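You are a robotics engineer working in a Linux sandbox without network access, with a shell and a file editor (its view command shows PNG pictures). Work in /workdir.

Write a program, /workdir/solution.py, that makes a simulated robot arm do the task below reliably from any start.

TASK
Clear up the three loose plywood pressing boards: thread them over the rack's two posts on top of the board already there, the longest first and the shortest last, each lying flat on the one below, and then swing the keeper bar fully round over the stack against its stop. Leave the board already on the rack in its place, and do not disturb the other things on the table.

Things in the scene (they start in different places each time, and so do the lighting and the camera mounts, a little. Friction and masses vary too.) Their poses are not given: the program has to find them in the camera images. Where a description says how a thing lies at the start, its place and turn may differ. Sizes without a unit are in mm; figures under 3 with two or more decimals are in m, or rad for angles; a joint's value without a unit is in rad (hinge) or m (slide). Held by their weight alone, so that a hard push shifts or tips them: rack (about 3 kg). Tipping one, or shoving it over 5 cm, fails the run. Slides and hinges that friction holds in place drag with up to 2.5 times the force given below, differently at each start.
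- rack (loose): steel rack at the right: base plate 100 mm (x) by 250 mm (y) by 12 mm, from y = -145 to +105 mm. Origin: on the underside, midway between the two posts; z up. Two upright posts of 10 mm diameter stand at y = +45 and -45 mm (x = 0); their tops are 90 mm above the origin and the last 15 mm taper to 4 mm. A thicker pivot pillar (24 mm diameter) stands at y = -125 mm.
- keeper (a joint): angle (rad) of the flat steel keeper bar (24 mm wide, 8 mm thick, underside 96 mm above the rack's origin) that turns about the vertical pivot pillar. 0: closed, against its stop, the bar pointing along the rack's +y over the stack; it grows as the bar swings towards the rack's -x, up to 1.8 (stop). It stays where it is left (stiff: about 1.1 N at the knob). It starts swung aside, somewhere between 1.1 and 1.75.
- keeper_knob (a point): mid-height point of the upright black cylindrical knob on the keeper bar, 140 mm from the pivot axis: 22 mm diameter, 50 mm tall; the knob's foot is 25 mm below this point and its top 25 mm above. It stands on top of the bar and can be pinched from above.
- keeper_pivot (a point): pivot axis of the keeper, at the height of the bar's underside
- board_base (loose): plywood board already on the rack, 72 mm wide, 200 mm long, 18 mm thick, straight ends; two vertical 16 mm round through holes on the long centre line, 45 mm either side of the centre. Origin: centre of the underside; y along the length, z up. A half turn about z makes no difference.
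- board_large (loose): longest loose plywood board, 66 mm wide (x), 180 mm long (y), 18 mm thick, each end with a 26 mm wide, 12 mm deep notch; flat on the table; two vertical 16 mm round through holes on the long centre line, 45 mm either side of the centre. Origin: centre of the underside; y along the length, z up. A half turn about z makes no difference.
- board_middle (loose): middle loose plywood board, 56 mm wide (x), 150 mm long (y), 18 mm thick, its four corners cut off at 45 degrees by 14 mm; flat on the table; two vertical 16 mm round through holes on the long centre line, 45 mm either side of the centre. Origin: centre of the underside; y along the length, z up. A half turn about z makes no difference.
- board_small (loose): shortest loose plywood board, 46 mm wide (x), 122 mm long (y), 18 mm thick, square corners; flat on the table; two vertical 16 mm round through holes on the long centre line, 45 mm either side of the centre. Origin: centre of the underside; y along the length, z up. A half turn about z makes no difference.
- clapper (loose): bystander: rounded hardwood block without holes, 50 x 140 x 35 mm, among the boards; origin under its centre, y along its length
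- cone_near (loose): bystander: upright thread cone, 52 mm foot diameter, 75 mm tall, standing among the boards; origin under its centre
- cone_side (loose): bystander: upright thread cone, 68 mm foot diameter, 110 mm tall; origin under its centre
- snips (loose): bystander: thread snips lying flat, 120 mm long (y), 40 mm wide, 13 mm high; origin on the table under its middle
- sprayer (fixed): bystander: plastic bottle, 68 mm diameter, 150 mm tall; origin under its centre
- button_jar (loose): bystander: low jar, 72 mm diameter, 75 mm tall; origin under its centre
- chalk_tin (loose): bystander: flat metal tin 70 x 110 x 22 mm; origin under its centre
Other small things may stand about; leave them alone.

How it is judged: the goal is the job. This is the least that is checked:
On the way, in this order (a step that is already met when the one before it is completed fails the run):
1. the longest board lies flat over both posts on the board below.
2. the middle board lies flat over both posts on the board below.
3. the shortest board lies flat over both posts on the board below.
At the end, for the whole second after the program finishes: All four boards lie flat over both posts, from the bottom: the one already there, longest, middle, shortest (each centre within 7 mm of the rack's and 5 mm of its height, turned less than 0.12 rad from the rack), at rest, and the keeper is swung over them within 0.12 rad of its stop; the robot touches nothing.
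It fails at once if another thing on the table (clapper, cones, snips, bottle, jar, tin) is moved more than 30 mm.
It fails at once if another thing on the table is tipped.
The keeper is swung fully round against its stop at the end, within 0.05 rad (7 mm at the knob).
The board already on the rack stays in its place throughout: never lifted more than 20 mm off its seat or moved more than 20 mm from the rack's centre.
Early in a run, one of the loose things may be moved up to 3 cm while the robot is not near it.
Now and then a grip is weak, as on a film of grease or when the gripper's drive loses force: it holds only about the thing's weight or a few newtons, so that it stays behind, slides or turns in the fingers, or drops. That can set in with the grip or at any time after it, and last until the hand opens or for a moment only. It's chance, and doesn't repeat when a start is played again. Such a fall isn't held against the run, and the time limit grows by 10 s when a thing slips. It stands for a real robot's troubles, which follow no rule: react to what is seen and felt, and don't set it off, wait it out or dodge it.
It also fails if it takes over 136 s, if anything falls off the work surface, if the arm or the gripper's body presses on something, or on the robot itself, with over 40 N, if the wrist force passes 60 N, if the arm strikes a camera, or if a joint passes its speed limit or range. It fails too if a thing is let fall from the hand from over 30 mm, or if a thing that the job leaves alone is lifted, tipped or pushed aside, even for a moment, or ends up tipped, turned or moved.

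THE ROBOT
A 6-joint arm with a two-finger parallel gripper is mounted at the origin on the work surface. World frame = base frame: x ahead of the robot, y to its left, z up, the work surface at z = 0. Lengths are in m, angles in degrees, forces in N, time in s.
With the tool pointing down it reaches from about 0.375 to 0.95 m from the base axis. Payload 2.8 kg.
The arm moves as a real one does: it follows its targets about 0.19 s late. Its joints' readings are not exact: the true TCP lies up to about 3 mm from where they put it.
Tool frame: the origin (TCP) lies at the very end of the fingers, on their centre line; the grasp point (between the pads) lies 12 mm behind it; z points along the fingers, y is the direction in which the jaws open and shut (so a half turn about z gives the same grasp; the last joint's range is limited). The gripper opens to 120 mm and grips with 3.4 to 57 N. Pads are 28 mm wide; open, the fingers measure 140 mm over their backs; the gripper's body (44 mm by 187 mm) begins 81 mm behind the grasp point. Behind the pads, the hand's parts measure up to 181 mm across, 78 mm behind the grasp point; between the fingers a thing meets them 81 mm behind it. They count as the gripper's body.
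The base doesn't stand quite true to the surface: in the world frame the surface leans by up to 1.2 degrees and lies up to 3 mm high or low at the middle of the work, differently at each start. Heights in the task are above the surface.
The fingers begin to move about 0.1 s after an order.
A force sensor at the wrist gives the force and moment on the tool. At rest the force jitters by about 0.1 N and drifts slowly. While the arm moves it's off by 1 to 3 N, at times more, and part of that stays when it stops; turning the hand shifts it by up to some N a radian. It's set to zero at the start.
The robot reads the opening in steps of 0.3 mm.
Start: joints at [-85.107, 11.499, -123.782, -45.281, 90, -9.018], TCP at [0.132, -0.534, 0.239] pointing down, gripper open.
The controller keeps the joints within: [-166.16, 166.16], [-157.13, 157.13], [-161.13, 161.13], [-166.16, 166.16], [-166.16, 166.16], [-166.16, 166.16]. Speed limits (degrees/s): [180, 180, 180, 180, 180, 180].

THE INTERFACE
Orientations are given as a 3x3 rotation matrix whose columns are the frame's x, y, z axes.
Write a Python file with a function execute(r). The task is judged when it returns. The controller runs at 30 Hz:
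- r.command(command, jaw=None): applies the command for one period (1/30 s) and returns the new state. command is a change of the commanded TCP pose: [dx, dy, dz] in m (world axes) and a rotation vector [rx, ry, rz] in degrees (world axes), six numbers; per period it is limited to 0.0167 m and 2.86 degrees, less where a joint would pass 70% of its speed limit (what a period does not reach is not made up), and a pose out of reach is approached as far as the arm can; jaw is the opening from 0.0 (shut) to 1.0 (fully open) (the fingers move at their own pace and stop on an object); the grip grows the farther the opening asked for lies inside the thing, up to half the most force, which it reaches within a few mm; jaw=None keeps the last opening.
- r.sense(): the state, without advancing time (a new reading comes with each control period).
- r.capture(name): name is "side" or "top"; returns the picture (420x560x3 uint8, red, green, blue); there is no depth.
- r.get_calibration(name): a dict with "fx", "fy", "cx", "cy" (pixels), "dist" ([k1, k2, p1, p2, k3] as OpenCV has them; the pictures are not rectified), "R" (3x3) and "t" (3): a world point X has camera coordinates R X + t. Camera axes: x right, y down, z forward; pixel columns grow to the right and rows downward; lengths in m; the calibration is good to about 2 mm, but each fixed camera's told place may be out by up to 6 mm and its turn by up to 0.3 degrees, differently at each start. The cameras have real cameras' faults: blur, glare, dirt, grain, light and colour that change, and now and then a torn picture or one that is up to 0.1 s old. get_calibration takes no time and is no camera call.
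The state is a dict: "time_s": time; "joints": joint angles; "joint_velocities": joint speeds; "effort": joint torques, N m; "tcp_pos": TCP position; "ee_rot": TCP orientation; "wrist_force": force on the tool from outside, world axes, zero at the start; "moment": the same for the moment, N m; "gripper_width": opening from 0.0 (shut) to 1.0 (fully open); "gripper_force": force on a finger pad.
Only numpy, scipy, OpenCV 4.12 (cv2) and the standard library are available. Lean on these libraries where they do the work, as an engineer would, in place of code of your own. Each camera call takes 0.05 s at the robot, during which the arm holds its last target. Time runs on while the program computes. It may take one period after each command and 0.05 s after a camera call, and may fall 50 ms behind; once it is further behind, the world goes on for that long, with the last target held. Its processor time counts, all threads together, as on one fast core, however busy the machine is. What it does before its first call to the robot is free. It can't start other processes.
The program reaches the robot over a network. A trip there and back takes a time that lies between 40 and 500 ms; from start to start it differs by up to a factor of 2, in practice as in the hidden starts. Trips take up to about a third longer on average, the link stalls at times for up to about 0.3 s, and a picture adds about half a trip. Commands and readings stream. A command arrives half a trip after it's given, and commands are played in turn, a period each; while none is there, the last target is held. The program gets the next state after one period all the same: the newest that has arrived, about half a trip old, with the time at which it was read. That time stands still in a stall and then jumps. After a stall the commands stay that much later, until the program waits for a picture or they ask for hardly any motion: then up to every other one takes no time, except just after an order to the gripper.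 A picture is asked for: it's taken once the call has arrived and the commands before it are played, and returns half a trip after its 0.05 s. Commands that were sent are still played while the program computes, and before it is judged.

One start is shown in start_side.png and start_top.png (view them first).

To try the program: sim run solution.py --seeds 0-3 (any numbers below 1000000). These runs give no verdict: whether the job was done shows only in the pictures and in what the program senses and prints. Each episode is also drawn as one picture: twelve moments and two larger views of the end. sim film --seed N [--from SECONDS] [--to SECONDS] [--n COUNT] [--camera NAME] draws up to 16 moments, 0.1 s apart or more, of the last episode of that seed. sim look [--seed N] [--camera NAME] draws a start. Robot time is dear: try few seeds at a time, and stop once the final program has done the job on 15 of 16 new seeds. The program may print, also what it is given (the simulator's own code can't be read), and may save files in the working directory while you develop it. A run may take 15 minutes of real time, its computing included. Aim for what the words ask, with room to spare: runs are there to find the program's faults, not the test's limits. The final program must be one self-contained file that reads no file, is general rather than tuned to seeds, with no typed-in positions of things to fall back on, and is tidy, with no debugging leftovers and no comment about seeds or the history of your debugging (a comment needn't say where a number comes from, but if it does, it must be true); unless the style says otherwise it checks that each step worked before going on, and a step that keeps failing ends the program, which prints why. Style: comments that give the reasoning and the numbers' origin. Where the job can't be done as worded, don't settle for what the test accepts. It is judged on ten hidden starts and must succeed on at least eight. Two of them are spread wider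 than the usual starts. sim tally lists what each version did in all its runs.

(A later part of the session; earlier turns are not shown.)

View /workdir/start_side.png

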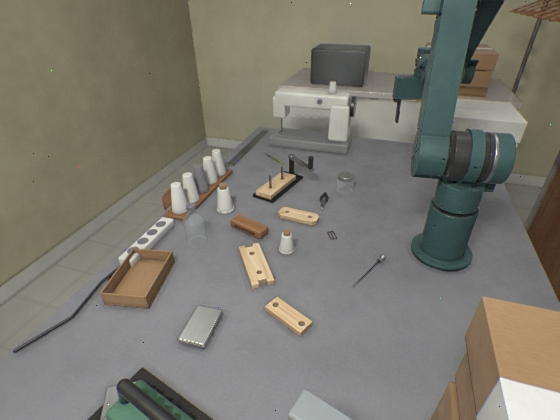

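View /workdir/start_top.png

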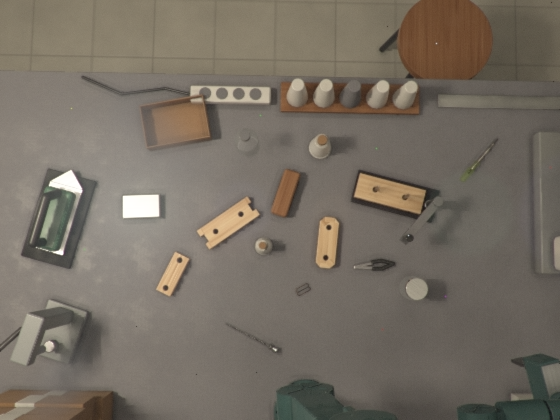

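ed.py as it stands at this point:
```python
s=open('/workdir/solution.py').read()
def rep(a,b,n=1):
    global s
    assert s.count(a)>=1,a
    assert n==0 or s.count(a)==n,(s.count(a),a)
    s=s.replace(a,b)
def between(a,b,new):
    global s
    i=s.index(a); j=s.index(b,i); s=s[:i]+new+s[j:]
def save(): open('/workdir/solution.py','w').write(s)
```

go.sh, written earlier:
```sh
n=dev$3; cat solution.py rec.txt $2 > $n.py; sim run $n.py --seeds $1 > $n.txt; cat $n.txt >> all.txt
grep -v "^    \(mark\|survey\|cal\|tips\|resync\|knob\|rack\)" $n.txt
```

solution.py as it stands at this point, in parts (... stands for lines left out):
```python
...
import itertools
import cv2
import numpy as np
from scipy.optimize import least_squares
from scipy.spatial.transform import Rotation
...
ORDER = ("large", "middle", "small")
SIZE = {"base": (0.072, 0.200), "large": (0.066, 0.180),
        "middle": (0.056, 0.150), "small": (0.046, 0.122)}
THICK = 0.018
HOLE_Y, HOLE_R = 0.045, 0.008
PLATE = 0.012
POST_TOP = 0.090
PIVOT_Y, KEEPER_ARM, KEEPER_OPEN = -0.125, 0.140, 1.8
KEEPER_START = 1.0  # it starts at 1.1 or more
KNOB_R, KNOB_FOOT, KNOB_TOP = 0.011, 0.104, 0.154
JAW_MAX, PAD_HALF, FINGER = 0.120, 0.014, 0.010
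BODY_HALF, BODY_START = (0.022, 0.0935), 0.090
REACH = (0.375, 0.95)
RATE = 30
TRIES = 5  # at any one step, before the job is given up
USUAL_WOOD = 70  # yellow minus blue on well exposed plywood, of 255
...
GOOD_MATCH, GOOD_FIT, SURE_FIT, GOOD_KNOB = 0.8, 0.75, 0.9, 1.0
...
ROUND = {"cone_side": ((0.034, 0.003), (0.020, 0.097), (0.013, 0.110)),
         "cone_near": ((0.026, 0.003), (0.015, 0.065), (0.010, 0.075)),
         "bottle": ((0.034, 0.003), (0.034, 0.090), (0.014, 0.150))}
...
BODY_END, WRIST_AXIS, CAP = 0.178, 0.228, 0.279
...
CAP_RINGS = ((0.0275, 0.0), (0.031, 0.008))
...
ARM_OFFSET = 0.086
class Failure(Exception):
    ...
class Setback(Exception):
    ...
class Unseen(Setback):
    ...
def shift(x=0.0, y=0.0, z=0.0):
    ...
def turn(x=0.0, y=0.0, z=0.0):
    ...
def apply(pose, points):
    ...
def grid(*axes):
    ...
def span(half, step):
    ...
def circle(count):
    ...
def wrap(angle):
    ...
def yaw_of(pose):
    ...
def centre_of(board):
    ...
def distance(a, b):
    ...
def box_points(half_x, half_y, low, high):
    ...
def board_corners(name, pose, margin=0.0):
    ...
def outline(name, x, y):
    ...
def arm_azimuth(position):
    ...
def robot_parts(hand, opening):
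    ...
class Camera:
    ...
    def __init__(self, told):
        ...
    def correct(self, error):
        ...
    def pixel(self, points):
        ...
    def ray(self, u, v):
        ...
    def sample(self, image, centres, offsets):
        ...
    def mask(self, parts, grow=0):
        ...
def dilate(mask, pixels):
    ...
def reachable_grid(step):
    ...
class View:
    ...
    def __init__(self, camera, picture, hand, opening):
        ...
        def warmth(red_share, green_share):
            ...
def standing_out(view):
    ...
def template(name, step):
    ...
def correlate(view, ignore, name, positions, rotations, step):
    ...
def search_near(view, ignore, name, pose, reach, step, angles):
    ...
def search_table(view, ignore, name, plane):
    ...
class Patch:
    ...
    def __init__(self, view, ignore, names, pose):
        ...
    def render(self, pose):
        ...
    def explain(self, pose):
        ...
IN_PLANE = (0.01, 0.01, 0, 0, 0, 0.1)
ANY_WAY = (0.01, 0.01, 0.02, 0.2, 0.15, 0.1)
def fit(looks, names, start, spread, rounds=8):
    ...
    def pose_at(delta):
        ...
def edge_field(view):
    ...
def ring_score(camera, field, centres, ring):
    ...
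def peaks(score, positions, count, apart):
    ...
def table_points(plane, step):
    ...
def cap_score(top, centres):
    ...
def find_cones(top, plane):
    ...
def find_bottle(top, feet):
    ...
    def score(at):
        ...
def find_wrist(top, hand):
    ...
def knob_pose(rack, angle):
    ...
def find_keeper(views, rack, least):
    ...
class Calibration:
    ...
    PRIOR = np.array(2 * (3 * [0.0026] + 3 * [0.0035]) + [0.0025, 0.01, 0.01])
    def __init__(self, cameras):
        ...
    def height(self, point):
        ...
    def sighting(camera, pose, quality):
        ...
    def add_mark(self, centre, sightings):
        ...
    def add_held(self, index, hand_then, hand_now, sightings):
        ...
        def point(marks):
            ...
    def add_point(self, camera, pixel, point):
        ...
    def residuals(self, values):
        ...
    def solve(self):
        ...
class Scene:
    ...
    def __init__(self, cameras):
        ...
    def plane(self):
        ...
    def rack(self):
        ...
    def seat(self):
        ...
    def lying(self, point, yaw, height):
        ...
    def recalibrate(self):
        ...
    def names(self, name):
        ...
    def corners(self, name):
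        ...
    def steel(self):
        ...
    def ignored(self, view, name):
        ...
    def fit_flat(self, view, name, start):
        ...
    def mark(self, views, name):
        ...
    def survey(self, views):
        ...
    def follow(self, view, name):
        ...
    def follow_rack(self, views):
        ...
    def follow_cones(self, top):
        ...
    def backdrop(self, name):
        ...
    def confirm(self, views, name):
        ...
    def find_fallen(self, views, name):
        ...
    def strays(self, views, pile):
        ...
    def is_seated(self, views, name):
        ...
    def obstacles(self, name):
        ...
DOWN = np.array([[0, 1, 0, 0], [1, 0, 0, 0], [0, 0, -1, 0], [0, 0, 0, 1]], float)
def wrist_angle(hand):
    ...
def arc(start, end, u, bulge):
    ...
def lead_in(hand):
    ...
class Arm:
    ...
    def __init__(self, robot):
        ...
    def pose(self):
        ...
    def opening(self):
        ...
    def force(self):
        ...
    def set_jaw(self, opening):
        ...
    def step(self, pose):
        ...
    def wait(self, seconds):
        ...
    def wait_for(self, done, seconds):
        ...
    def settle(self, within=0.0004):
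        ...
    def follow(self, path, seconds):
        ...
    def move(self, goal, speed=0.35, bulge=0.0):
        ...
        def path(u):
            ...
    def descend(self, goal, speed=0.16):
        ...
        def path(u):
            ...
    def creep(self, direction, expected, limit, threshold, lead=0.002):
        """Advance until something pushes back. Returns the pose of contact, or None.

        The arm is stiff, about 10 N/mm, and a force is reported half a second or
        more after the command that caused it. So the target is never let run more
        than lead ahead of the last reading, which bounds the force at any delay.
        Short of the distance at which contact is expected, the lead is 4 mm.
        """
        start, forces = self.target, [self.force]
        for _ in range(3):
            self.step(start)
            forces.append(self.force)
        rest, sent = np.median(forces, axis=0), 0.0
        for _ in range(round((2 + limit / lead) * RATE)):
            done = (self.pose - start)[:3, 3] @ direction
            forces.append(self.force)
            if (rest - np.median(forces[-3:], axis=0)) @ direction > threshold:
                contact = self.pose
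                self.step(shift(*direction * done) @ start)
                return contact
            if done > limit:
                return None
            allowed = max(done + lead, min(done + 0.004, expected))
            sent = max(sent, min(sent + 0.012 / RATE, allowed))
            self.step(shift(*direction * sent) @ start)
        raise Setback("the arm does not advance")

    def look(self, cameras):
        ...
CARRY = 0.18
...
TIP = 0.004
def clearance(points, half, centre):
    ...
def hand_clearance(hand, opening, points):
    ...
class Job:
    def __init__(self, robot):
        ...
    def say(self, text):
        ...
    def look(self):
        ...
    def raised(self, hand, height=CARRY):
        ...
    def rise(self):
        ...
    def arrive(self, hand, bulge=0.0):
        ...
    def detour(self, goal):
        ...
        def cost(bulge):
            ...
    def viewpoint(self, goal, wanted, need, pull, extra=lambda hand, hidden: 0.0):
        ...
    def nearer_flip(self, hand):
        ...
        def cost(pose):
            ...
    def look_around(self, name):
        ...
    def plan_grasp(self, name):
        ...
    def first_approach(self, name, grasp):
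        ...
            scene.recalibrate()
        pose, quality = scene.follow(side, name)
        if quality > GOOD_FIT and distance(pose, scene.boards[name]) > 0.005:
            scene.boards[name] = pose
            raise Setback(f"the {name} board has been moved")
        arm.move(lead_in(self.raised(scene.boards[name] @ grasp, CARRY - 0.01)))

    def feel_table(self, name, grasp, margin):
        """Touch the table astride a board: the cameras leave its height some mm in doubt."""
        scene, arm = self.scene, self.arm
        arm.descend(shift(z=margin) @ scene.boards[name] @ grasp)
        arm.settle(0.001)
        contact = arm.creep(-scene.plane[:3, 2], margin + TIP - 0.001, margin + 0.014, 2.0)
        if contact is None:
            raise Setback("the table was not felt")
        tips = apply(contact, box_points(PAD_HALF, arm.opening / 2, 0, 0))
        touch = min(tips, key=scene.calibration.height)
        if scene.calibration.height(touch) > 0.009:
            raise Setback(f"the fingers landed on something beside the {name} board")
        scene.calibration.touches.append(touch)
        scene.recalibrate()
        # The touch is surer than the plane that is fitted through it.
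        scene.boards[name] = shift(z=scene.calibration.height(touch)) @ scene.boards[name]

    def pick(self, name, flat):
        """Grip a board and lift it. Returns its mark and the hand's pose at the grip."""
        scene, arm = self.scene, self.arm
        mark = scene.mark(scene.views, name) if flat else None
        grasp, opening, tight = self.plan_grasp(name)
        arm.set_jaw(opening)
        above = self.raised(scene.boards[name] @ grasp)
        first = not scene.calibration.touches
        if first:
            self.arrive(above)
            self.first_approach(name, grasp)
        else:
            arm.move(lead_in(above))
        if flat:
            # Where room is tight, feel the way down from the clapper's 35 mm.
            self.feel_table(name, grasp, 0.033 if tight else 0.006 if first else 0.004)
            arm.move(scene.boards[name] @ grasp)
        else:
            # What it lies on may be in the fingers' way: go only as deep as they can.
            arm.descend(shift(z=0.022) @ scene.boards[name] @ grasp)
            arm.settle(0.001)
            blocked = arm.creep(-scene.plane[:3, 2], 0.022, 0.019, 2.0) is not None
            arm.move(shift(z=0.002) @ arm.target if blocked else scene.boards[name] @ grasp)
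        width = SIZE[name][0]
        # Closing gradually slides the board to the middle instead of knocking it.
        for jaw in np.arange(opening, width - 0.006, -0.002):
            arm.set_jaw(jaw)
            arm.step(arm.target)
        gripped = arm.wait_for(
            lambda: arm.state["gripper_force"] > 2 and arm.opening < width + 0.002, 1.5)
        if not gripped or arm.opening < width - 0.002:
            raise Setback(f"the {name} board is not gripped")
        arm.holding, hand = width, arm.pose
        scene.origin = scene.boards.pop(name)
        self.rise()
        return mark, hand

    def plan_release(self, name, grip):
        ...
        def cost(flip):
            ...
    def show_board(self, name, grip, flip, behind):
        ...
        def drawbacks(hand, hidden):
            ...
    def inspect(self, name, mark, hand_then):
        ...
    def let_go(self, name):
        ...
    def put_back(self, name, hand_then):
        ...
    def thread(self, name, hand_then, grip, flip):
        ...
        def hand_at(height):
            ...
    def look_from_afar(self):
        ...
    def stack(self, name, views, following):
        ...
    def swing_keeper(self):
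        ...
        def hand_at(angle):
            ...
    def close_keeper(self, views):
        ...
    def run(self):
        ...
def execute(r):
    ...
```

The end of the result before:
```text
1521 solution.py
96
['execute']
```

```bash
cd /workdir && md5sum solution.py && sim run solution.py --seeds 200-207 | tee final1.txt
```

```text
1ff97f2485a818b5550b5130145a106d  solution.py
seed 200: ran (88.95 s, 1.22 s of it while the program computed)
  peaks (forces smoothed over 0.04 s; joint_speed as a share of its limit): {'wrist_N': 23.84, 'joint_speed': 0.5}
  printed:
      15.5 s  holding the large board
      31.3 s  the large board is on the pile
      38.9 s  holding the middle board
      54.8 s  the middle board is on the pile
      62.1 s  holding the small board
      76.5 s  the small board is on the pile
      87.3 s  the keeper is against its stop
      87.3 s  done
seed 201: ran (99.12 s, 1.23 s of it while the program computed)
  peaks (forces smoothed over 0.04 s; joint_speed as a share of its limit): {'wrist_N': 21.49, 'joint_speed': 0.42}
  printed:
      18.4 s  holding the large board
      34.9 s  the large board is on the pile
      43.2 s  holding the middle board
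      60.1 s  the middle board is on the pile
      68.2 s  holding the small board
      83.5 s  the small board is on the pile
      97.5 s  the keeper is against its stop
      97.5 s  done
seed 202: ran (88.79 s, 0.88 s of it while the program computed)
  peaks (forces smoothed over 0.04 s; joint_speed as a share of its limit): {'wrist_N': 19.66, 'joint_speed': 0.55}
  printed:
      17.1 s  holding the large board
      32.9 s  the large board is on the pile
      40.4 s  holding the middle board
      54.7 s  the middle board is on the pile
      62.2 s  holding the small board
      76.6 s  the small board is on the pile
      87.3 s  the keeper is against its stop
      87.3 s  done
seed 203: ran (90.02 s, 1.43 s of it while the program computed)
  peaks (forces smoothed over 0.04 s; joint_speed as a share of its limit): {'wrist_N': 23.39, 'joint_speed': 0.54}
  printed:
      15.3 s  holding the large board
      29.8 s  the large board is on the pile
      37.2 s  holding the middle board
      52.4 s  the middle board is on the pile
      60.2 s  holding the small board
      75.4 s  the small board is on the pile
      88.5 s  the keeper is against its stop
      88.5 s  done
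seed 204: ran (94.69 s, 1.08 s of it while the program computed)
  peaks (forces smoothed over 0.04 s; joint_speed as a share of its limit): {'wrist_N': 22.09, 'joint_speed': 0.43}
  printed:
       9.0 s  setback: the large board has been moved
      20.8 s  holding the large board
      35.8 s  the large board is on the pile
      43.6 s  holding the middle board
      59.3 s  the middle board is on the pile
      66.3 s  holding the small board
      79.5 s  the small board is on the pile
      93.2 s  the keeper is against its stop
      93.2 s  done
seed 205: ran (83.43 s, 1.16 s of it while the program computed)
  peaks (forces smoothed over 0.04 s; joint_speed as a share of its limit): {'wrist_N': 23.03, 'joint_speed': 0.51}
  printed:
      14.7 s  holding the large board
      29.4 s  the large board is on the pile
      36.2 s  holding the middle board
      51.0 s  the middle board is on the pile
      58.0 s  holding the small board
      71.0 s  the small board is on the pile
      81.9 s  the keeper is against its stop
      81.9 s  done
seed 206: ran (93.78 s, 1.02 s of it while the program computed)
  peaks (forces smoothed over 0.04 s; joint_speed as a share of its limit): {'wrist_N': 21.56, 'joint_speed': 0.44}
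  printed:
      17.0 s  holding the large board
      32.8 s  the large board is on the pile
      40.2 s  holding the middle board
      55.6 s  the middle board is on the pile
      63.4 s  holding the small board
      79.2 s  the small board is on the pile
      92.2 s  the keeper is against its stop
      92.2 s  done
seed 207: ran (92.73 s, 1.22 s of it while the program computed)
  peaks (forces smoothed over 0.04 s; joint_speed as a share of its limit): {'wrist_N': 40.17, 'joint_speed': 0.56}
  printed:
       9.4 s  setback: the large board has been moved
      20.8 s  holding the large board
      36.6 s  the large board is on the pile
      44.2 s  holding the middle board
      60.5 s  the middle board is on the pile
      67.5 s  holding the small board
      80.8 s  the small board is on the pile
      91.2 s  the keeper is against its stop
      91.2 s  done
seed 200 drawn, picture: /workdir/pics/film_40_200.png
seed 201 drawn, picture: /workdir/pics/film_40_201.png
seed 202 drawn, picture: /workdir/pics/film_40_202.png
seed 203 drawn, picture: /workdir/pics/film_40_203.png
seed 204 drawn, picture: /workdir/pics/film_40_204.png
seed 205 drawn, picture: /workdir/pics/film_40_205.png
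seed 206 drawn, picture: /workdir/pics/film_40_206.png
seed 207 drawn, picture: /workdir/pics/film_40_207.png
8 run
```

```bash
cd /workdir && sim tally | tail -3; python3 - <<'EOF'
import cv2,numpy as np
T=[]
for s in range(200,208):
    i=cv2.imread(f'pics/film_40_{s}.png'); e=i[675:]; cv2.putText(e,str(s),(10,60),0,1.2,(0,255,255),2); T.append(e)
cv2.imwrite('s.png',np.vstack(T[:4])); cv2.imwrite('t.png',np.vstack(T[4:]))
EOF
```

View /workdir/pics/film_40_207.png

```text
version 13, devc.py: 1 runs, on seeds 106; peak wrist force 21 N, highest fall 0 mm, largest shift of a thing to be left alone 0 mm
version 14, deva.py: 4 runs, on seeds 11,14,103,108; peak wrist force 24 N, highest fall 0 mm, largest shift of a thing to be left alone 0 mm
version 15, solution.py as it stands: 8 runs, on seeds 200-207; peak wrist force 40 N, highest fall 0 mm, largest shift of a thing to be left alone 0 mm
```

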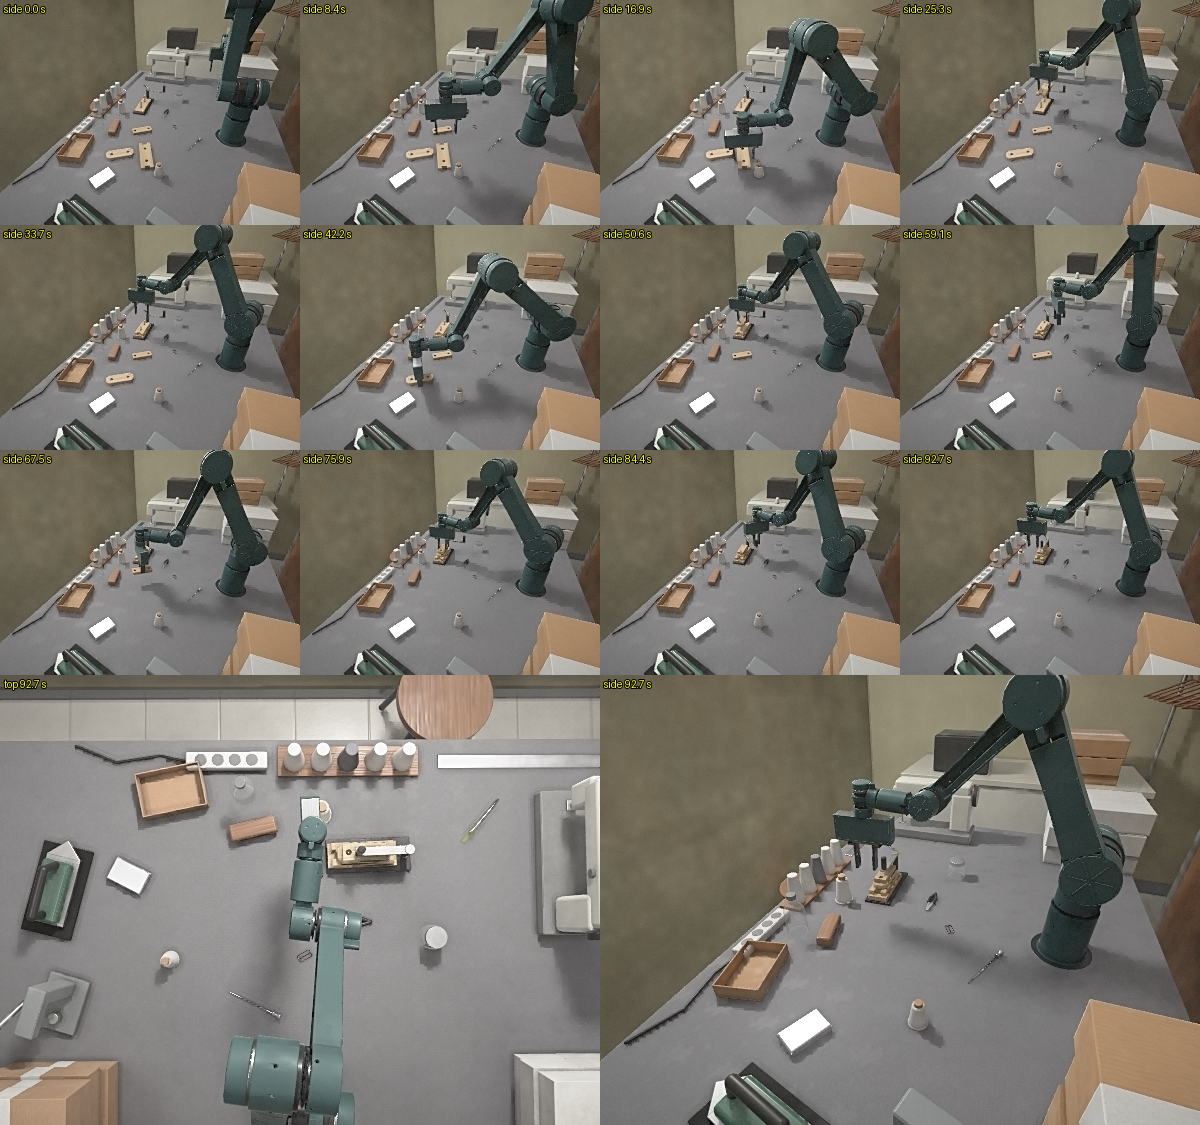

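```bash
cd /workdir && sed -i 's/cat solution.py rec.txt/cat ${SRC:-solution.py} rec.txt/' go.sh && SRC=sol_v3.py sh go.sh 207 "" a; grep -E "cal |wrist" deva.txt | cut -c1-220; cat lg.py
```

View /workdir/s.png

View /workdir/t.png

```text
seed 207: ran (92.65 s, 1.36 s of it while the program computed)
  peaks (forces smoothed over 0.04 s; joint_speed as a share of its limit): {'wrist_N': 39.26, 'joint_speed': 0.55}
  printed:
    confirm large 0.996 0.0
    grasp large body 0.076 fingers 0.011 open 0.084 lean 0.0 along 0.0
    wrist [-3.  4.  0.] 12.962 10.414
    hover 0.906 [14.405  5.549 -0.028]
       9.1 s  setback: the large board has been moved
    confirm large 0.996 0.001
    grasp large body 0.073 fingers 0.007 open 0.084 lean 0.0 along 0.015
    wrist [0. 1. 0.] 13.231 10.878
    hover 0.916 [ 0.185 -0.369  0.001]
    touch 5.033
    grip 65.908 28.493 [ 0.004  0.069 -1.075]
      20.4 s  holding the large board
    spot [-0.195  0.142]
    held large 0.943 [ 0.119  0.084 -3.084] 1.872 False 0.99 28.5
    top [ 0.12  -0.167  0.   ] -0.193
    low [-0.128  0.191 -1.515] 28.5
    seat [ 0.403 -0.53   2.701]
    seated large [0, 0] [49.173 19.697]
      35.3 s  the large board is on the pile
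    confirm middle 0.996 0.0
    grasp middle body 0.087 fingers 0.064 open 0.08 lean 0.0 along 0.0
    touch -0.954
    grip 55.835 28.489 [ 0.018  0.379 -0.507]
      42.8 s  holding the middle board
    spot [0.003 0.209]
    held middle 0.812 [0.586 0.367 2.064] 0.448 False 0.935 28.498
    top [0.82  0.282 0.   ] -0.163
    low [-0.117 -0.578 -1.464] 28.497
    seat [ 0.397 -0.369 -3.259]
    seated middle [0, 0] [28.382 17.814]
      59.7 s  the middle board is on the pile
    confirm small 0.996 0.0
    grasp small body 0.122 fingers 0.138 open 0.07 lean 0.0 along 0.0
    touch -1.243
    grip 45.761 28.57 [-0.01  -0.314 -0.341]
      66.9 s  holding the small board
    spot [-0.092  0.019]
    held small 0.886 [-1.418  0.509 -2.804] 1.066 False 0.987 28.5
    top [-1.165  0.095  0.   ] -0.169
    low [-0.52  -0.166 -0.592] 28.499
    seat [-0.125 -0.314  1.337]
    seated small [0, 0] [24.746 16.577]
      80.5 s  the small board is on the pile
    keeper [-2.742 -2.148 -1.742]
    stop [-0.424  0.208 -0.493]
      91.1 s  the keeper is against its stop
      91.1 s  done
    REC 7e633d
seed 207 drawn, picture: /workdir/pics/film_41_207.png
1 run
  peaks (forces smoothed over 0.04 s; joint_speed as a share of its limit): {'wrist_N': 39.26, 'joint_speed': 0.55}
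    cal [-1.247  1.989  0.187  2.229  1.38   0.308  0.553 -0.814  1.133 -2.229 -1.379  0.217 -0.268 -1.733  0.62 ] res [0.  0.1 0.1 0.3 0.1 0.2 0.  0.1]
    wrist [-3.  4.  0.] 12.962 10.414
    cal [-0.172  2.885  1.475  3.622 -0.61  -0.625  1.399 -0.663  0.188 -2.326 -2.531  1.526 -0.874 -5.22  -0.776] res [0.1 0.2 0.1 0.4 0.2 0.5 0.2 0.5 0.7 6.  0.4]
    cal [-0.118  2.762  0.4    3.865 -0.631 -0.256  1.195 -0.259  0.863 -1.189 -2.313  1.144 -0.872 -4.182  0.31 ] res [0.  0.1 0.  0.1 0.1 0.4 0.  0.1 0.  0.4]
    wrist [0. 1. 0.] 13.231 10.878
    cal [ 0.04   2.782  0.39   3.848 -0.882 -0.372  1.263 -0.249  0.92  -1.256 -2.42   1.202 -0.911 -4.172  0.814] res [0.  0.1 0.  0.1 0.2 0.5 0.1 0.2 0.  0.3 0.1 0.2 0.4]
    cal [-0.218  2.663  0.379  3.933 -1.075 -0.213  1.72  -0.046  0.947 -0.6   -4.492  2.101  2.921 -3.153  6.347] res [0.1 0.4 0.1 0.3 0.2 0.5 0.1 0.3 0.  0.3 0.  0.1 0.5]
    cal [ 0.053  2.413  0.614  4.072 -0.809 -0.401  2.225 -0.115  1.058 -1.29  -3.463  3.44   3.391 -5.499  4.944] res [0.1 0.5 0.  0.1 0.1 0.4 0.1 0.2 0.  0.4 0.  0.2 0.4 0.2 1. ]
    cal [ 0.094  2.421  0.606  4.067 -0.756 -0.466  2.11  -0.151  1.072 -1.294 -3.293  3.369  2.951 -6.756  8.947] res [0.1 0.5 0.  0.2 0.1 0.3 0.  0.2 0.  0.4 0.  0.1 0.4 0.2 1.  0.  0.1]
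    cal [ 0.068  2.307  0.663  4.114 -0.752 -0.66   2.077 -0.223  1.089 -1.273 -3.447  3.218  2.927 -6.514  8.834] res [0.1 0.5 0.  0.2 0.1 0.3 0.  0.2 0.  0.4 0.  0.1 0.4 0.3 1.1 0.1 0.2 0.3 0.3]
    cal [ 0.082  2.295  0.648  4.124 -0.775 -0.363  1.464 -0.351  1.108 -1.013 -4.094  2.996  2.256 -3.377  9.326] res [0.2 0.9 0.  0.2 0.1 0.3 0.  0.1 0.  0.4 0.  0.1 0.4 0.4 1.3 0.1 0.3 0.4 0.2 0.  0.1]
    cal [ 0.154  2.211  1.496  3.909 -0.76  -0.36   1.48  -0.081  1.839 -1.23  -3.497  3.514  2.263 -3.517  9.298] res [0.3 1.1 0.  0.2 0.1 0.3 0.  0.1 0.  0.5 0.  0.1 0.4 0.6 1.1 0.1 0.3 0.2 0.3 0.1 0.2 0.6 1.9]
import pickle,sys,numpy as np
np.set_printoptions(suppress=True,linewidth=200)
log,pics,cal=pickle.load(open('data/r_%s.pkl'%sys.argv[1],'rb')); a,b=map(float,sys.argv[2:4]); k=int(sys.argv[4])
for c,j,s in [l for l in log if a<=l[2]['time_s']<=b][::k]:
    print('%.2f'%s['time_s'],(np.array(c[:3])*1e3).round(2),j and round(j*120,1),(s['tcp_pos']*1e3).round(1),s['wrist_force'].round(1),s['moment'].round(2),round(s['gripper_width']*120,1),round(s['gripper_force'],1))
```

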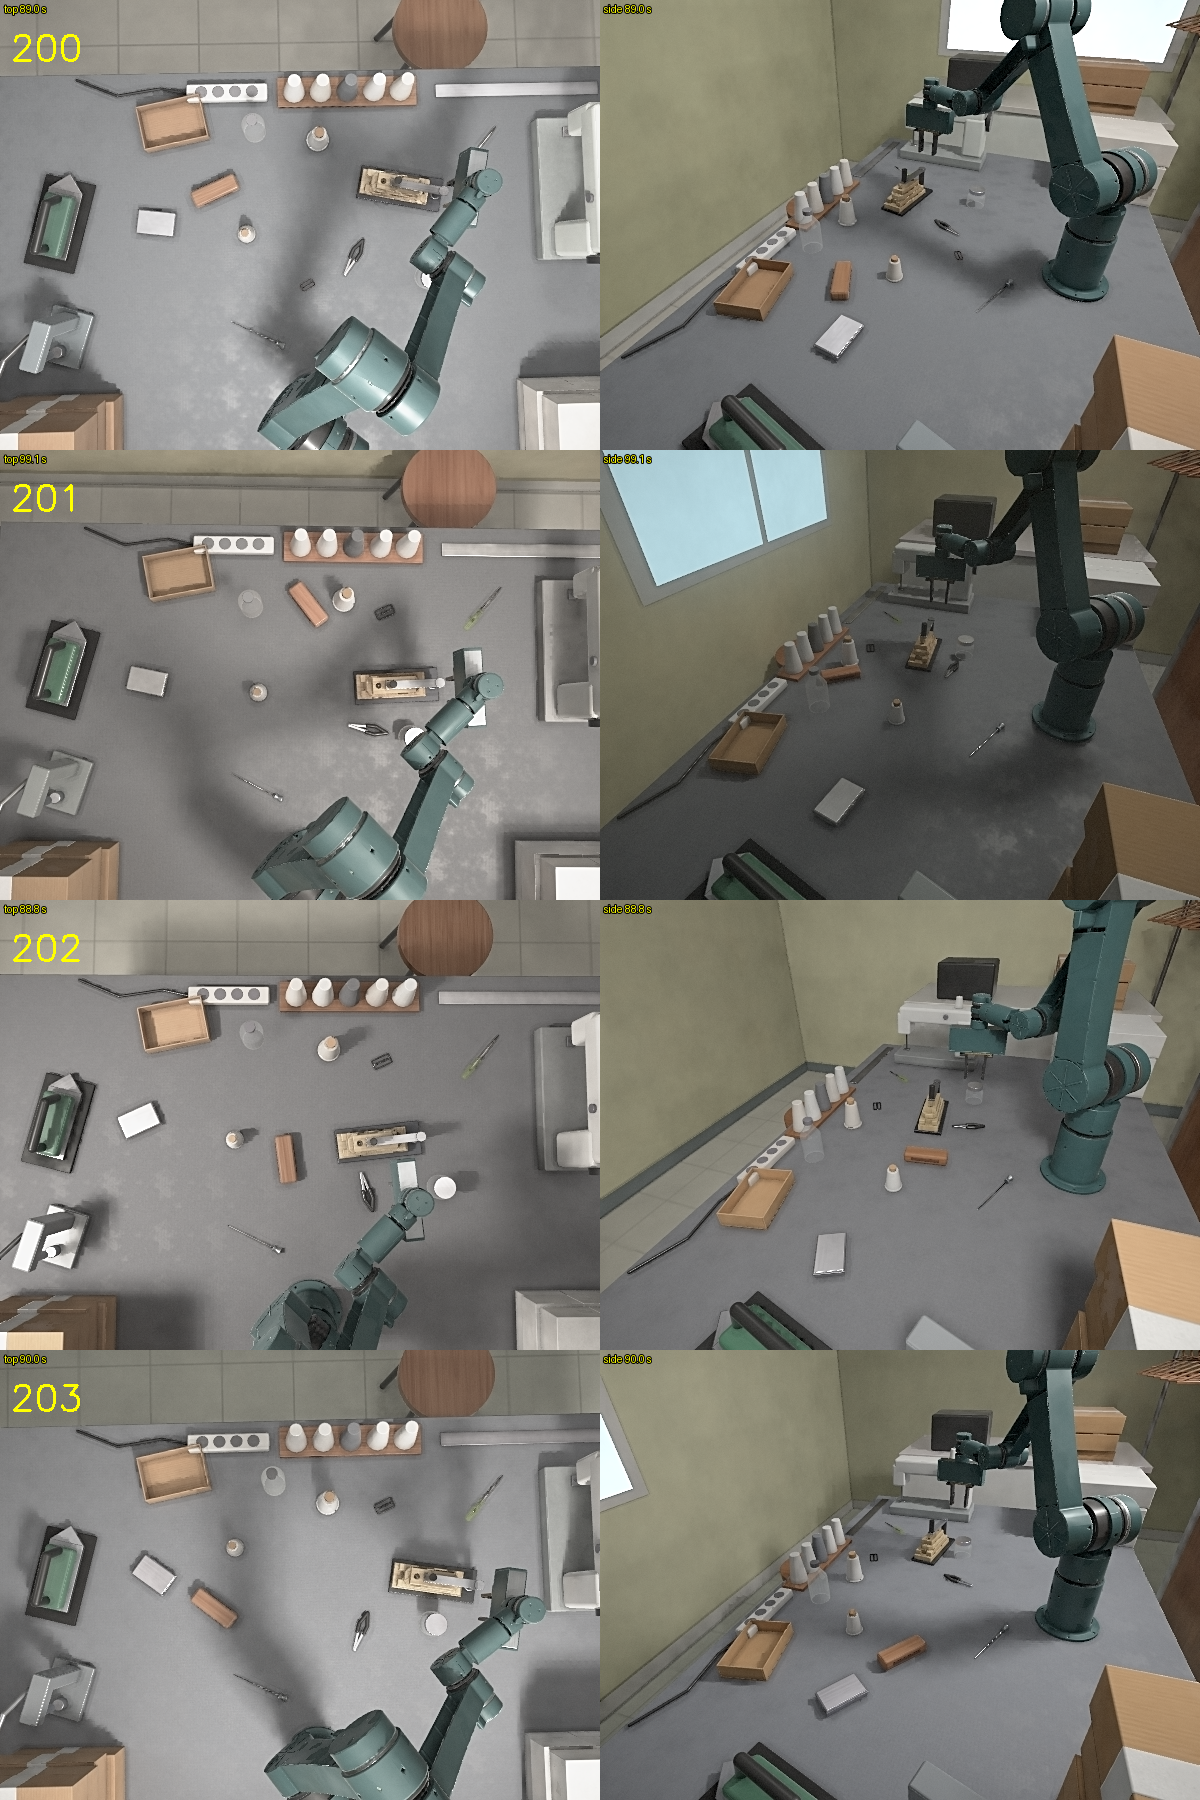

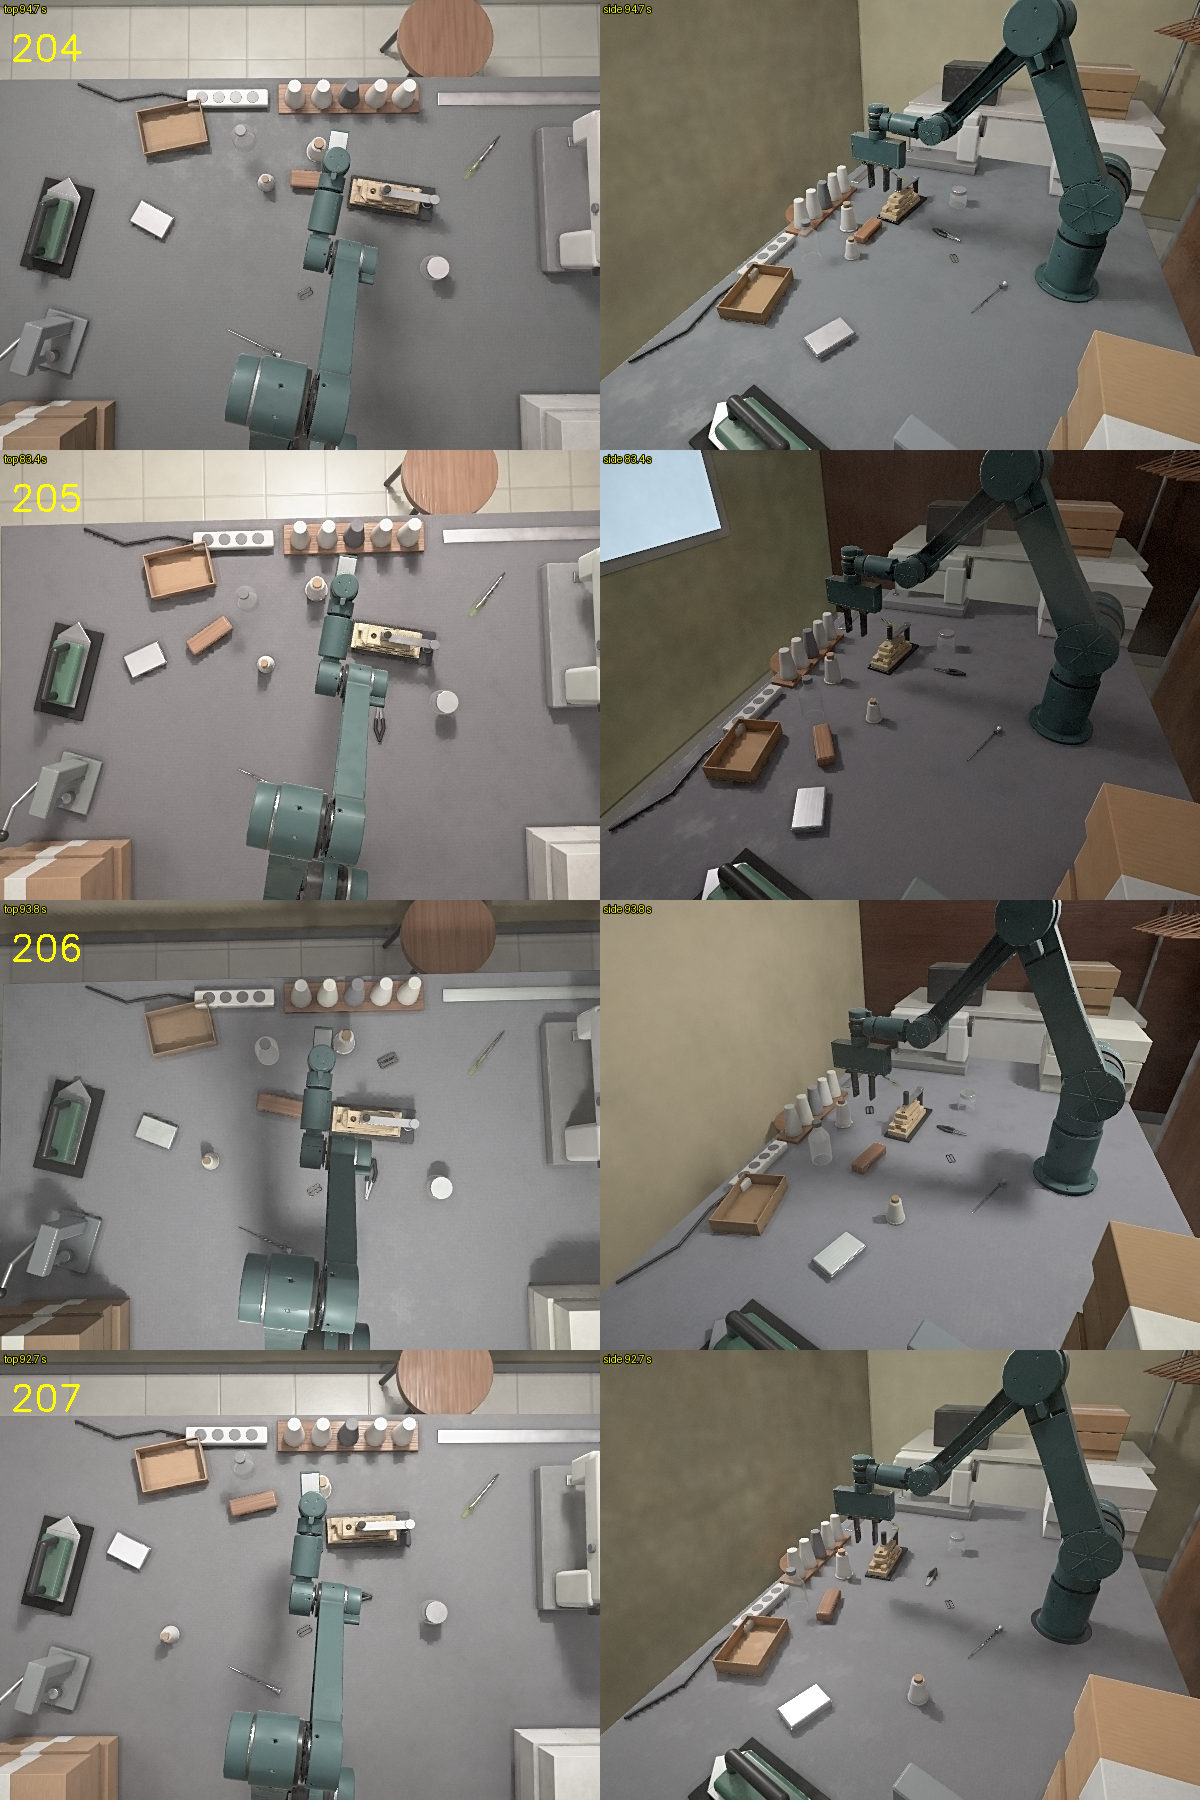

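```bash
cd /workdir && python3 - <<'EOF'
import pickle,numpy as np,glob,os
for f in sorted(glob.glob('data/r_*.pkl'),key=os.path.getmtime)[-5:]:
    log,_,_=pickle.load(open(f,'rb'))
    t=np.array([l[2]['time_s'] for l in log]);F=np.array([np.linalg.norm(l[2]['wrist_force']) for l in log]);z=np.array([l[2]['tcp_pos'][2] for l in log])
    out=[]
    G=F.copy()
    while G.max()>6:
        k=G.argmax(); out.append((round(t[k],1),round(F[k]),round(z[k]*1e3))); G[np.abs(t-t[k])<2]=0
    print(f,[tuple(map(float,o)) for o in sorted(out)])
EOF
grep -h "^    touch" all.txt | awk '{print $2}' | sort -n | tr '\n' ' '; echo; grep -h "^    seat \[" all.txt | tr -d '[]' | awk '{print $4}' | sort -n | tr '\n' ' '
```

```text
data/r_27f80c.pkl [(14.5, 18.0, -2.0), (27.7, 10.0, 34.0), (38.4, 19.0, -4.0), (51.9, 9.0, 52.0), (62.7, 16.0, -5.0), (76.3, 10.0, 70.0), (88.7, 17.0, 123.0)]
data/r_7031ef.pkl [(15.5, 22.0, 5.0), (29.5, 11.0, 34.0), (39.7, 14.0, 0.0), (53.7, 12.0, 52.0), (63.5, 21.0, 3.0), (77.0, 15.0, 70.0), (88.0, 6.0, 120.0), (92.1, 18.0, 123.0)]
data/r_38464b.pkl [(16.2, 22.0, -3.0), (29.5, 18.0, 35.0), (40.9, 23.0, -4.0), (56.1, 7.0, 49.0), (66.4, 19.0, -2.0), (81.1, 8.0, 69.0), (95.3, 10.0, 121.0)]
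data/r_0c8769.pkl [(15.3, 24.0, -2.0), (29.8, 12.0, 35.0), (40.3, 22.0, -5.0), (54.9, 14.0, 53.0), (65.7, 11.0, 5.0), (78.8, 16.0, 75.0), (94.3, 11.0, 124.0)]
data/r_7e633d.pkl [(3.4, 6.0, 206.0), (18.4, 40.0, 3.0), (40.8, 21.0, 1.0), (64.9, 21.0, 2.0), (76.6, 11.0, 74.0), (85.2, 7.0, 123.0), (87.9, 15.0, 127.0)]
-3.208 -2.263 -2.107 -2.071 -2.066 -2.003 -1.938 -1.404 -1.313 -1.243 -1.114 -1.094 -1.042 -0.954 -0.886 -0.63 -0.479 -0.477 -0.443 -0.412 -0.4 -0.37 -0.369 -0.243 -0.187 -0.081 -0.044 0.006 0.168 0.189 0.267 0.306 0.326 0.381 0.453 0.674 0.724 0.736 0.746 1.11 1.404 2.111 2.898 5.033 
-3.259 -2.553 -1.774 -1.416 -1.237 -1.025 -0.927 -0.814 -0.717 -0.555 -0.506 -0.415 -0.341 -0.166 -0.082 0.069 0.265 0.294 0.31 0.357 0.409 0.467 0.509 0.59 0.592 0.604 0.687 0.796 0.83 1.156 1.337 1.485 1.494 2.701 3.665 3.893
```

```bash
cd /workdir && python3 lg.py 7031ef 90.2 93.2 3; echo; python3 lg.py 27f80c 87.3 89.6 3
```

```text
90.21 [ 0.01 -0.    0.  ] 26.0 [ 512.2 -218.1  123.6] [-2.6 -0.1 -2.3] [0.07 0.47 0.01] 25.9 1.3
90.34 [ 0.07 -0.01  0.  ] 26.0 [ 512.4 -218.1  123.6] [-2.8  0.5 -0.9] [0.17 0.51 0.  ] 25.9 1.3
90.42 [ 0.07 -0.01  0.  ] 26.0 [ 512.7 -218.1  123.6] [-2.9  1.   0.3] [ 0.28  0.52 -0.  ] 25.9 1.3
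90.54 [ 0.06 -0.01  0.  ] 26.0 [ 512.9 -218.1  123.6] [-2.5  1.3  1.3] [ 0.35  0.54 -0.01] 25.9 1.3
90.64 [ 0.03 -0.    0.  ] 26.0 [ 513.1 -218.1  123.6] [-2.5  1.9  2.1] [ 0.42  0.55 -0.01] 25.9 1.4
90.72 [ 0.1  -0.01  0.  ] 26.0 [ 513.6 -218.2  123.6] [-2.8  2.2  1.8] [ 0.52  0.54 -0.02] 25.9 1.4
90.83 [ 0.12 -0.01  0.  ] 26.0 [ 514.1 -218.3  123.5] [-2.7  1.3  2.3] [ 0.37  0.55 -0.  ] 25.9 1.3
90.92 [ 0.08 -0.01  0.  ] 26.0 [ 514.4 -218.3  123.4] [-2.7  1.1  2.8] [ 0.35  0.57 -0.01] 25.9 1.3
90.99 [0. 0. 0.] 26.0 [ 514.4 -218.4  123.3] [-2.7  0.9  3. ] [ 0.29  0.56 -0.  ] 25.9 1.3
91.12 [ 0.1  -0.01  0.  ] 26.0 [ 514.6 -218.5  123.2] [-2.6  0.8  2.8] [0.22 0.53 0.01] 25.9 1.3
91.22 [ 0.08 -0.01  0.  ] 26.0 [ 514.8 -218.5  123.2] [-2.6  0.7  3.2] [0.24 0.56 0.  ] 25.9 1.3
91.34 [ 0.08 -0.01  0.  ] 26.0 [ 515.1 -218.5  123.1] [-2.7  0.4  3.1] [0.19 0.56 0.  ] 25.9 1.3
91.42 [ 0.06 -0.01  0.  ] 26.0 [ 515.3 -218.5  123. ] [-4.3  0.9  4.5] [0.3  0.85 0.  ] 25.9 2.0
91.53 [ 0.01 -0.    0.  ] 26.0 [ 515.3 -218.5  123. ] [-6.2  2.   6.7] [0.46 1.32 0.01] 26.2 3.1
91.63 [0. 0. 0.] 50.0 [ 515.3 -218.5  122.9] [-7.2  1.9  8. ] [0.54 1.54 0.01] 26.2 3.6
91.72 [0. 0. 0.] 50.0 [ 515.4 -218.5  122.9] [-8.2  2.4  9. ] [0.62 1.76 0.01] 26.2 4.1
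91.83 [0. 0. 0.] 50.0 [ 515.4 -218.5  122.9] [-9.8  3.  10.4] [0.74 2.08 0.01] 26.2 4.9
91.89 [0. 0. 0.] 50.0 [ 515.4 -218.5  122.9] [-10.7   3.3  11.2] [0.81 2.26 0.01] 26.2 5.3
92.04 [0. 0. 0.] 50.0 [ 515.5 -218.5  122.9] [-12.    4.1  12.8] [0.95 2.55 0.01] 26.2 6.0
92.10 [0. 0. 0.] 50.0 [ 515.5 -218.6  122.9] [-11.8   4.1  13. ] [0.98 2.55 0.01] 26.2 6.0
92.24 [0. 0. 0.] 50.0 [ 516.5 -218.1  123. ] [0.3 0.2 0.6] [ 0.03 -0.03  0.  ] 45.8 0.0
92.31 [0.   0.   0.45] 50.0 [ 516.2 -218.4  122.9] [-1.1 -1.2  0.6] [-0.06  0.08 -0.  ] 48.9 0.0
92.43 [0.   0.   2.14] 50.0 [ 516.4 -218.4  122.9] [ 0.2 -0.9  0.6] [-0.03  0.    0.  ] 49.8 0.0
92.53 [0.   0.   5.54] 50.0 [ 516.4 -218.3  122.9] [ 0.  -0.4  0.2] [-0.02  0.    0.  ] 50.1 0.0
92.61 [0.   0.   6.72] 50.0 [ 516.4 -218.3  122.9] [-0.1 -0.4  0.6] [-0.02  0.01  0.  ] 50.1 0.0
92.74 [0.   0.   3.44] 50.0 [ 516.4 -218.3  122.9] [ 0.2 -0.4  0.4] [-0.02 -0.    0.  ] 50.1 0.0
92.83 [0.   0.   0.39] 50.0 [ 516.4 -218.3  123. ] [ 0.2 -0.2  0.4] [-0.03 -0.    0.  ] 50.1 0.0
92.93 [-0.02 -1.85 -0.02] 50.0 [ 515.7 -217.8  122.4] [-0.1 -0.4  0.4] [-0.02  0.    0.  ] 50.1 0.0
93.04 [-0.19 -5.61 -0.07] 50.0 [ 515.  -217.7  126.9] [0.2 0.  0.2] [-0.03 -0.02  0.01] 50.1 0.0
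93.13 [-0.72 -9.45 -0.12] 50.0 [ 512.9 -216.3  136.6] [ 0.1 -0.9 -0.7] [-0.02 -0.01 -0.  ] 50.1 0.0

87.32 [ 0.23 -0.06  0.  ] 26.0 [ 556.  -295.3  124.3] [-2.4  0.7 -0.1] [ 0.22  0.4  -0.01] 25.9 1.1
87.40 [ 0.04 -0.01  0.  ] 26.0 [ 556.1 -295.4  124.3] [-1.9  1.1  0.4] [ 0.26  0.39 -0.02] 25.9 1.1
87.49 [ 0.04 -0.01  0.  ] 26.0 [ 556.2 -295.3  124.2] [-2.   1.4  1.4] [ 0.29  0.4  -0.02] 25.9 1.1
87.62 [ 0.01 -0.    0.  ] 26.0 [ 556.3 -295.4  124.2] [-1.9  1.9  2.4] [ 0.4   0.4  -0.02] 25.9 1.2
87.71 [ 0.11 -0.03  0.  ] 26.0 [ 556.6 -295.7  124. ] [-2.4  1.4  2.1] [ 0.42  0.39 -0.03] 25.9 1.2
87.79 [ 0.21 -0.06  0.  ] 26.0 [ 556.9 -296.   123.8] [-2.3  1.9  2.5] [ 0.46  0.39 -0.03] 25.9 1.2
87.91 [ 0.08 -0.02  0.  ] 26.0 [ 557.1 -296.3  123.5] [-1.9  2.   1.9] [ 0.44  0.37 -0.03] 25.9 1.2
88.01 [0. 0. 0.] 26.0 [ 557.2 -296.3  123.5] [-3.1  1.7  2.5] [ 0.43  0.62 -0.02] 25.9 1.7
88.09 [0. 0. 0.] 26.0 [ 557.2 -296.3  123.5] [-4.   2.1  3.2] [ 0.48  0.78 -0.02] 25.9 2.1
88.21 [ 0. -0.  0.] 26.0 [ 557.3 -296.4  123.5] [-6.   3.3  5.4] [ 0.73  1.24 -0.04] 26.2 3.3
88.31 [0. 0. 0.] 50.0 [ 557.4 -296.4  123.5] [-8.2  4.4  7.5] [ 0.95  1.67 -0.04] 26.2 4.4
88.41 [0. 0. 0.] 50.0 [ 557.4 -296.4  123.4] [-10.   5.   9.] [ 1.14  2.05 -0.05] 26.2 5.3
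88.50 [0. 0. 0.] 50.0 [ 557.5 -296.4  123.4] [-11.    5.6   9.9] [ 1.21  2.22 -0.06] 26.2 5.8
88.60 [0. 0. 0.] 50.0 [ 557.5 -296.4  123.4] [-11.3   5.8  10.4] [ 1.26  2.32 -0.06] 26.2 6.0
88.71 [0. 0. 0.] 50.0 [ 557.5 -296.4  123.4] [-11.3   6.   10.4] [ 1.27  2.33 -0.06] 26.2 6.1
88.81 [0. 0. 0.] 50.0 [ 558.1 -296.5  123.6] [-1.5  0.7  0. ] [ 0.05  0.08 -0.  ] 41.4 0.0
88.92 [0.   0.   0.45] 50.0 [ 558.1 -296.6  123.5] [-0.8 -0.1  0.4] [-0.    0.06 -0.01] 49.2 0.0
89.00 [0.   0.   2.14] 50.0 [ 558.3 -296.5  123.7] [-0.4 -0.2  0.8] [0.02 0.02 0.01] 49.8 0.0
89.09 [0.   0.   5.54] 50.0 [ 558.3 -296.5  123.6] [-0.4 -0.3  0.4] [0.01 0.01 0.  ] 50.1 0.0
89.22 [0.   0.   6.72] 50.0 [ 558.3 -296.5  123.5] [-0.1 -0.2  0.2] [ 0.   -0.01 -0.01] 50.1 0.0
89.31 [0.   0.   3.44] 50.0 [ 558.3 -296.5  123.6] [ 0.1 -0.2  0.7] [-0.01 -0.03 -0.01] 50.1 0.0
89.40 [0.   0.   0.39] 50.0 [ 557.6 -295.9  122.8] [-0.1 -0.1  0.4] [ 0.01 -0.01 -0.01] 50.1 0.0
89.52 [-0.61 -1.79  0.01] 50.0 [ 557.3 -295.9  125.4] [-0.5 -0.2 -0.7] [ 0. -0. -0.] 50.1 0.0
89.58 [-1.95 -5.37  0.03] 50.0 [ 556.5 -295.2  131.2] [ 0.5 -1.  -0.5] [-0.01 -0.03 -0.  ] 50.1 0.0
```

```bash
cd /workdir && cat > e.py <<'EOF'
from ed import *
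between('    def feel_table(','        if contact is None:\n            raise Setback("the table was not felt")','''    def feel_table(self, name, grasp, tight):
        """Touch the table astride a board: the cameras leave its height some mm in doubt."""
        scene, arm = self.scene, self.arm
        # The cameras alone can be 5 mm out; after one touch, about half of that.
        doubt = 0.0025 if scene.calibration.touches else 0.006
        # Where room is tight, feel the way down from above the clapper's 35 mm.
        above = 0.037 if tight else doubt + 0.0055
        arm.descend(shift(z=above - TIP) @ scene.boards[name] @ grasp)
        arm.settle(0.001)
        contact = arm.creep(-scene.plane[:3, 2], above - doubt, above + 0.01, 2.0)
''')
rep('''            # Where room is tight, feel the way down from the clapper's 35 mm.
            self.feel_table(name, grasp, 0.033 if tight else 0.006 if first else 0.004)
''','''            self.feel_table(name, grasp, tight)
''')
rep('''        first = not scene.calibration.touches
        if first:
            self.arrive(above)
            self.first_approach(name, grasp)
        else:
            arm.move(lead_in(above))
''','''        if scene.calibration.touches:
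            arm.move(lead_in(above))
        else:
            self.arrive(above)
            self.first_approach(name, grasp)
''')
rep('''        Short of the distance at which contact is expected, the lead is 4 mm.
''','''        Short of the distance from which contact is expected, the lead is 4 mm.
''')
save()
EOF
python3 e.py && python3 -m pyflakes solution.py; md5sum solution.py; sim run solution.py --seeds 207,300-302 | tee final2.txt
```

```text
3534268fe638ad07cd2ffd0b536317cb  solution.py
seed 207: ran (94.37 s, 1.29 s of it while the program computed)
  peaks (forces smoothed over 0.04 s; joint_speed as a share of its limit): {'wrist_N': 24.79, 'joint_speed': 0.56}
  printed:
       9.2 s  setback: the large board has been moved
      20.9 s  holding the large board
      36.9 s  the large board is on the pile
      44.5 s  holding the middle board
      60.8 s  the middle board is on the pile
      68.0 s  holding the small board
      82.5 s  the small board is on the pile
      92.9 s  the keeper is against its stop
      92.9 s  done
seed 300: ran (88.43 s, 1.01 s of it while the program computed)
  peaks (forces smoothed over 0.04 s; joint_speed as a share of its limit): {'wrist_N': 20.64, 'joint_speed': 0.5}
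  printed:
      16.2 s  holding the large board
      30.6 s  the large board is on the pile
      37.7 s  holding the middle board
      52.8 s  the middle board is on the pile
      60.3 s  holding the small board
      74.5 s  the small board is on the pile
      86.9 s  the keeper is against its stop
      86.9 s  done
seed 301: ran (88.07 s, 1.13 s of it while the program computed)
  peaks (forces smoothed over 0.04 s; joint_speed as a share of its limit): {'wrist_N': 24.37, 'joint_speed': 0.52}
  printed:
      16.9 s  holding the large board
      33.7 s  the large board is on the pile
      40.5 s  holding the middle board
      55.7 s  the middle board is on the pile
      63.4 s  holding the small board
      77.0 s  the small board is on the pile
      86.5 s  the keeper is against its stop
      86.5 s  done
seed 302: ran (102.15 s, 1.06 s of it while the program computed)
  peaks (forces smoothed over 0.04 s; joint_speed as a share of its limit): {'wrist_N': 21.5, 'joint_speed': 0.43}
  printed:
      16.9 s  holding the large board
      32.0 s  the large board is on the pile
      39.5 s  holding the middle board
      54.3 s  the middle board is on the pile
      62.1 s  setback: the board slipped out of the fingers
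      73.2 s  holding the small board
      87.2 s  the small board is on the pile
     100.7 s  the keeper is against its stop
     100.7 s  done
seed 207 drawn, picture: /workdir/pics/film_45_207.png
seed 300 drawn, picture: /workdir/pics/film_45_300.png
seed 301 drawn, picture: /workdir/pics/film_45_301.png
seed 302 drawn, picture: /workdir/pics/film_45_302.png
4 run
```

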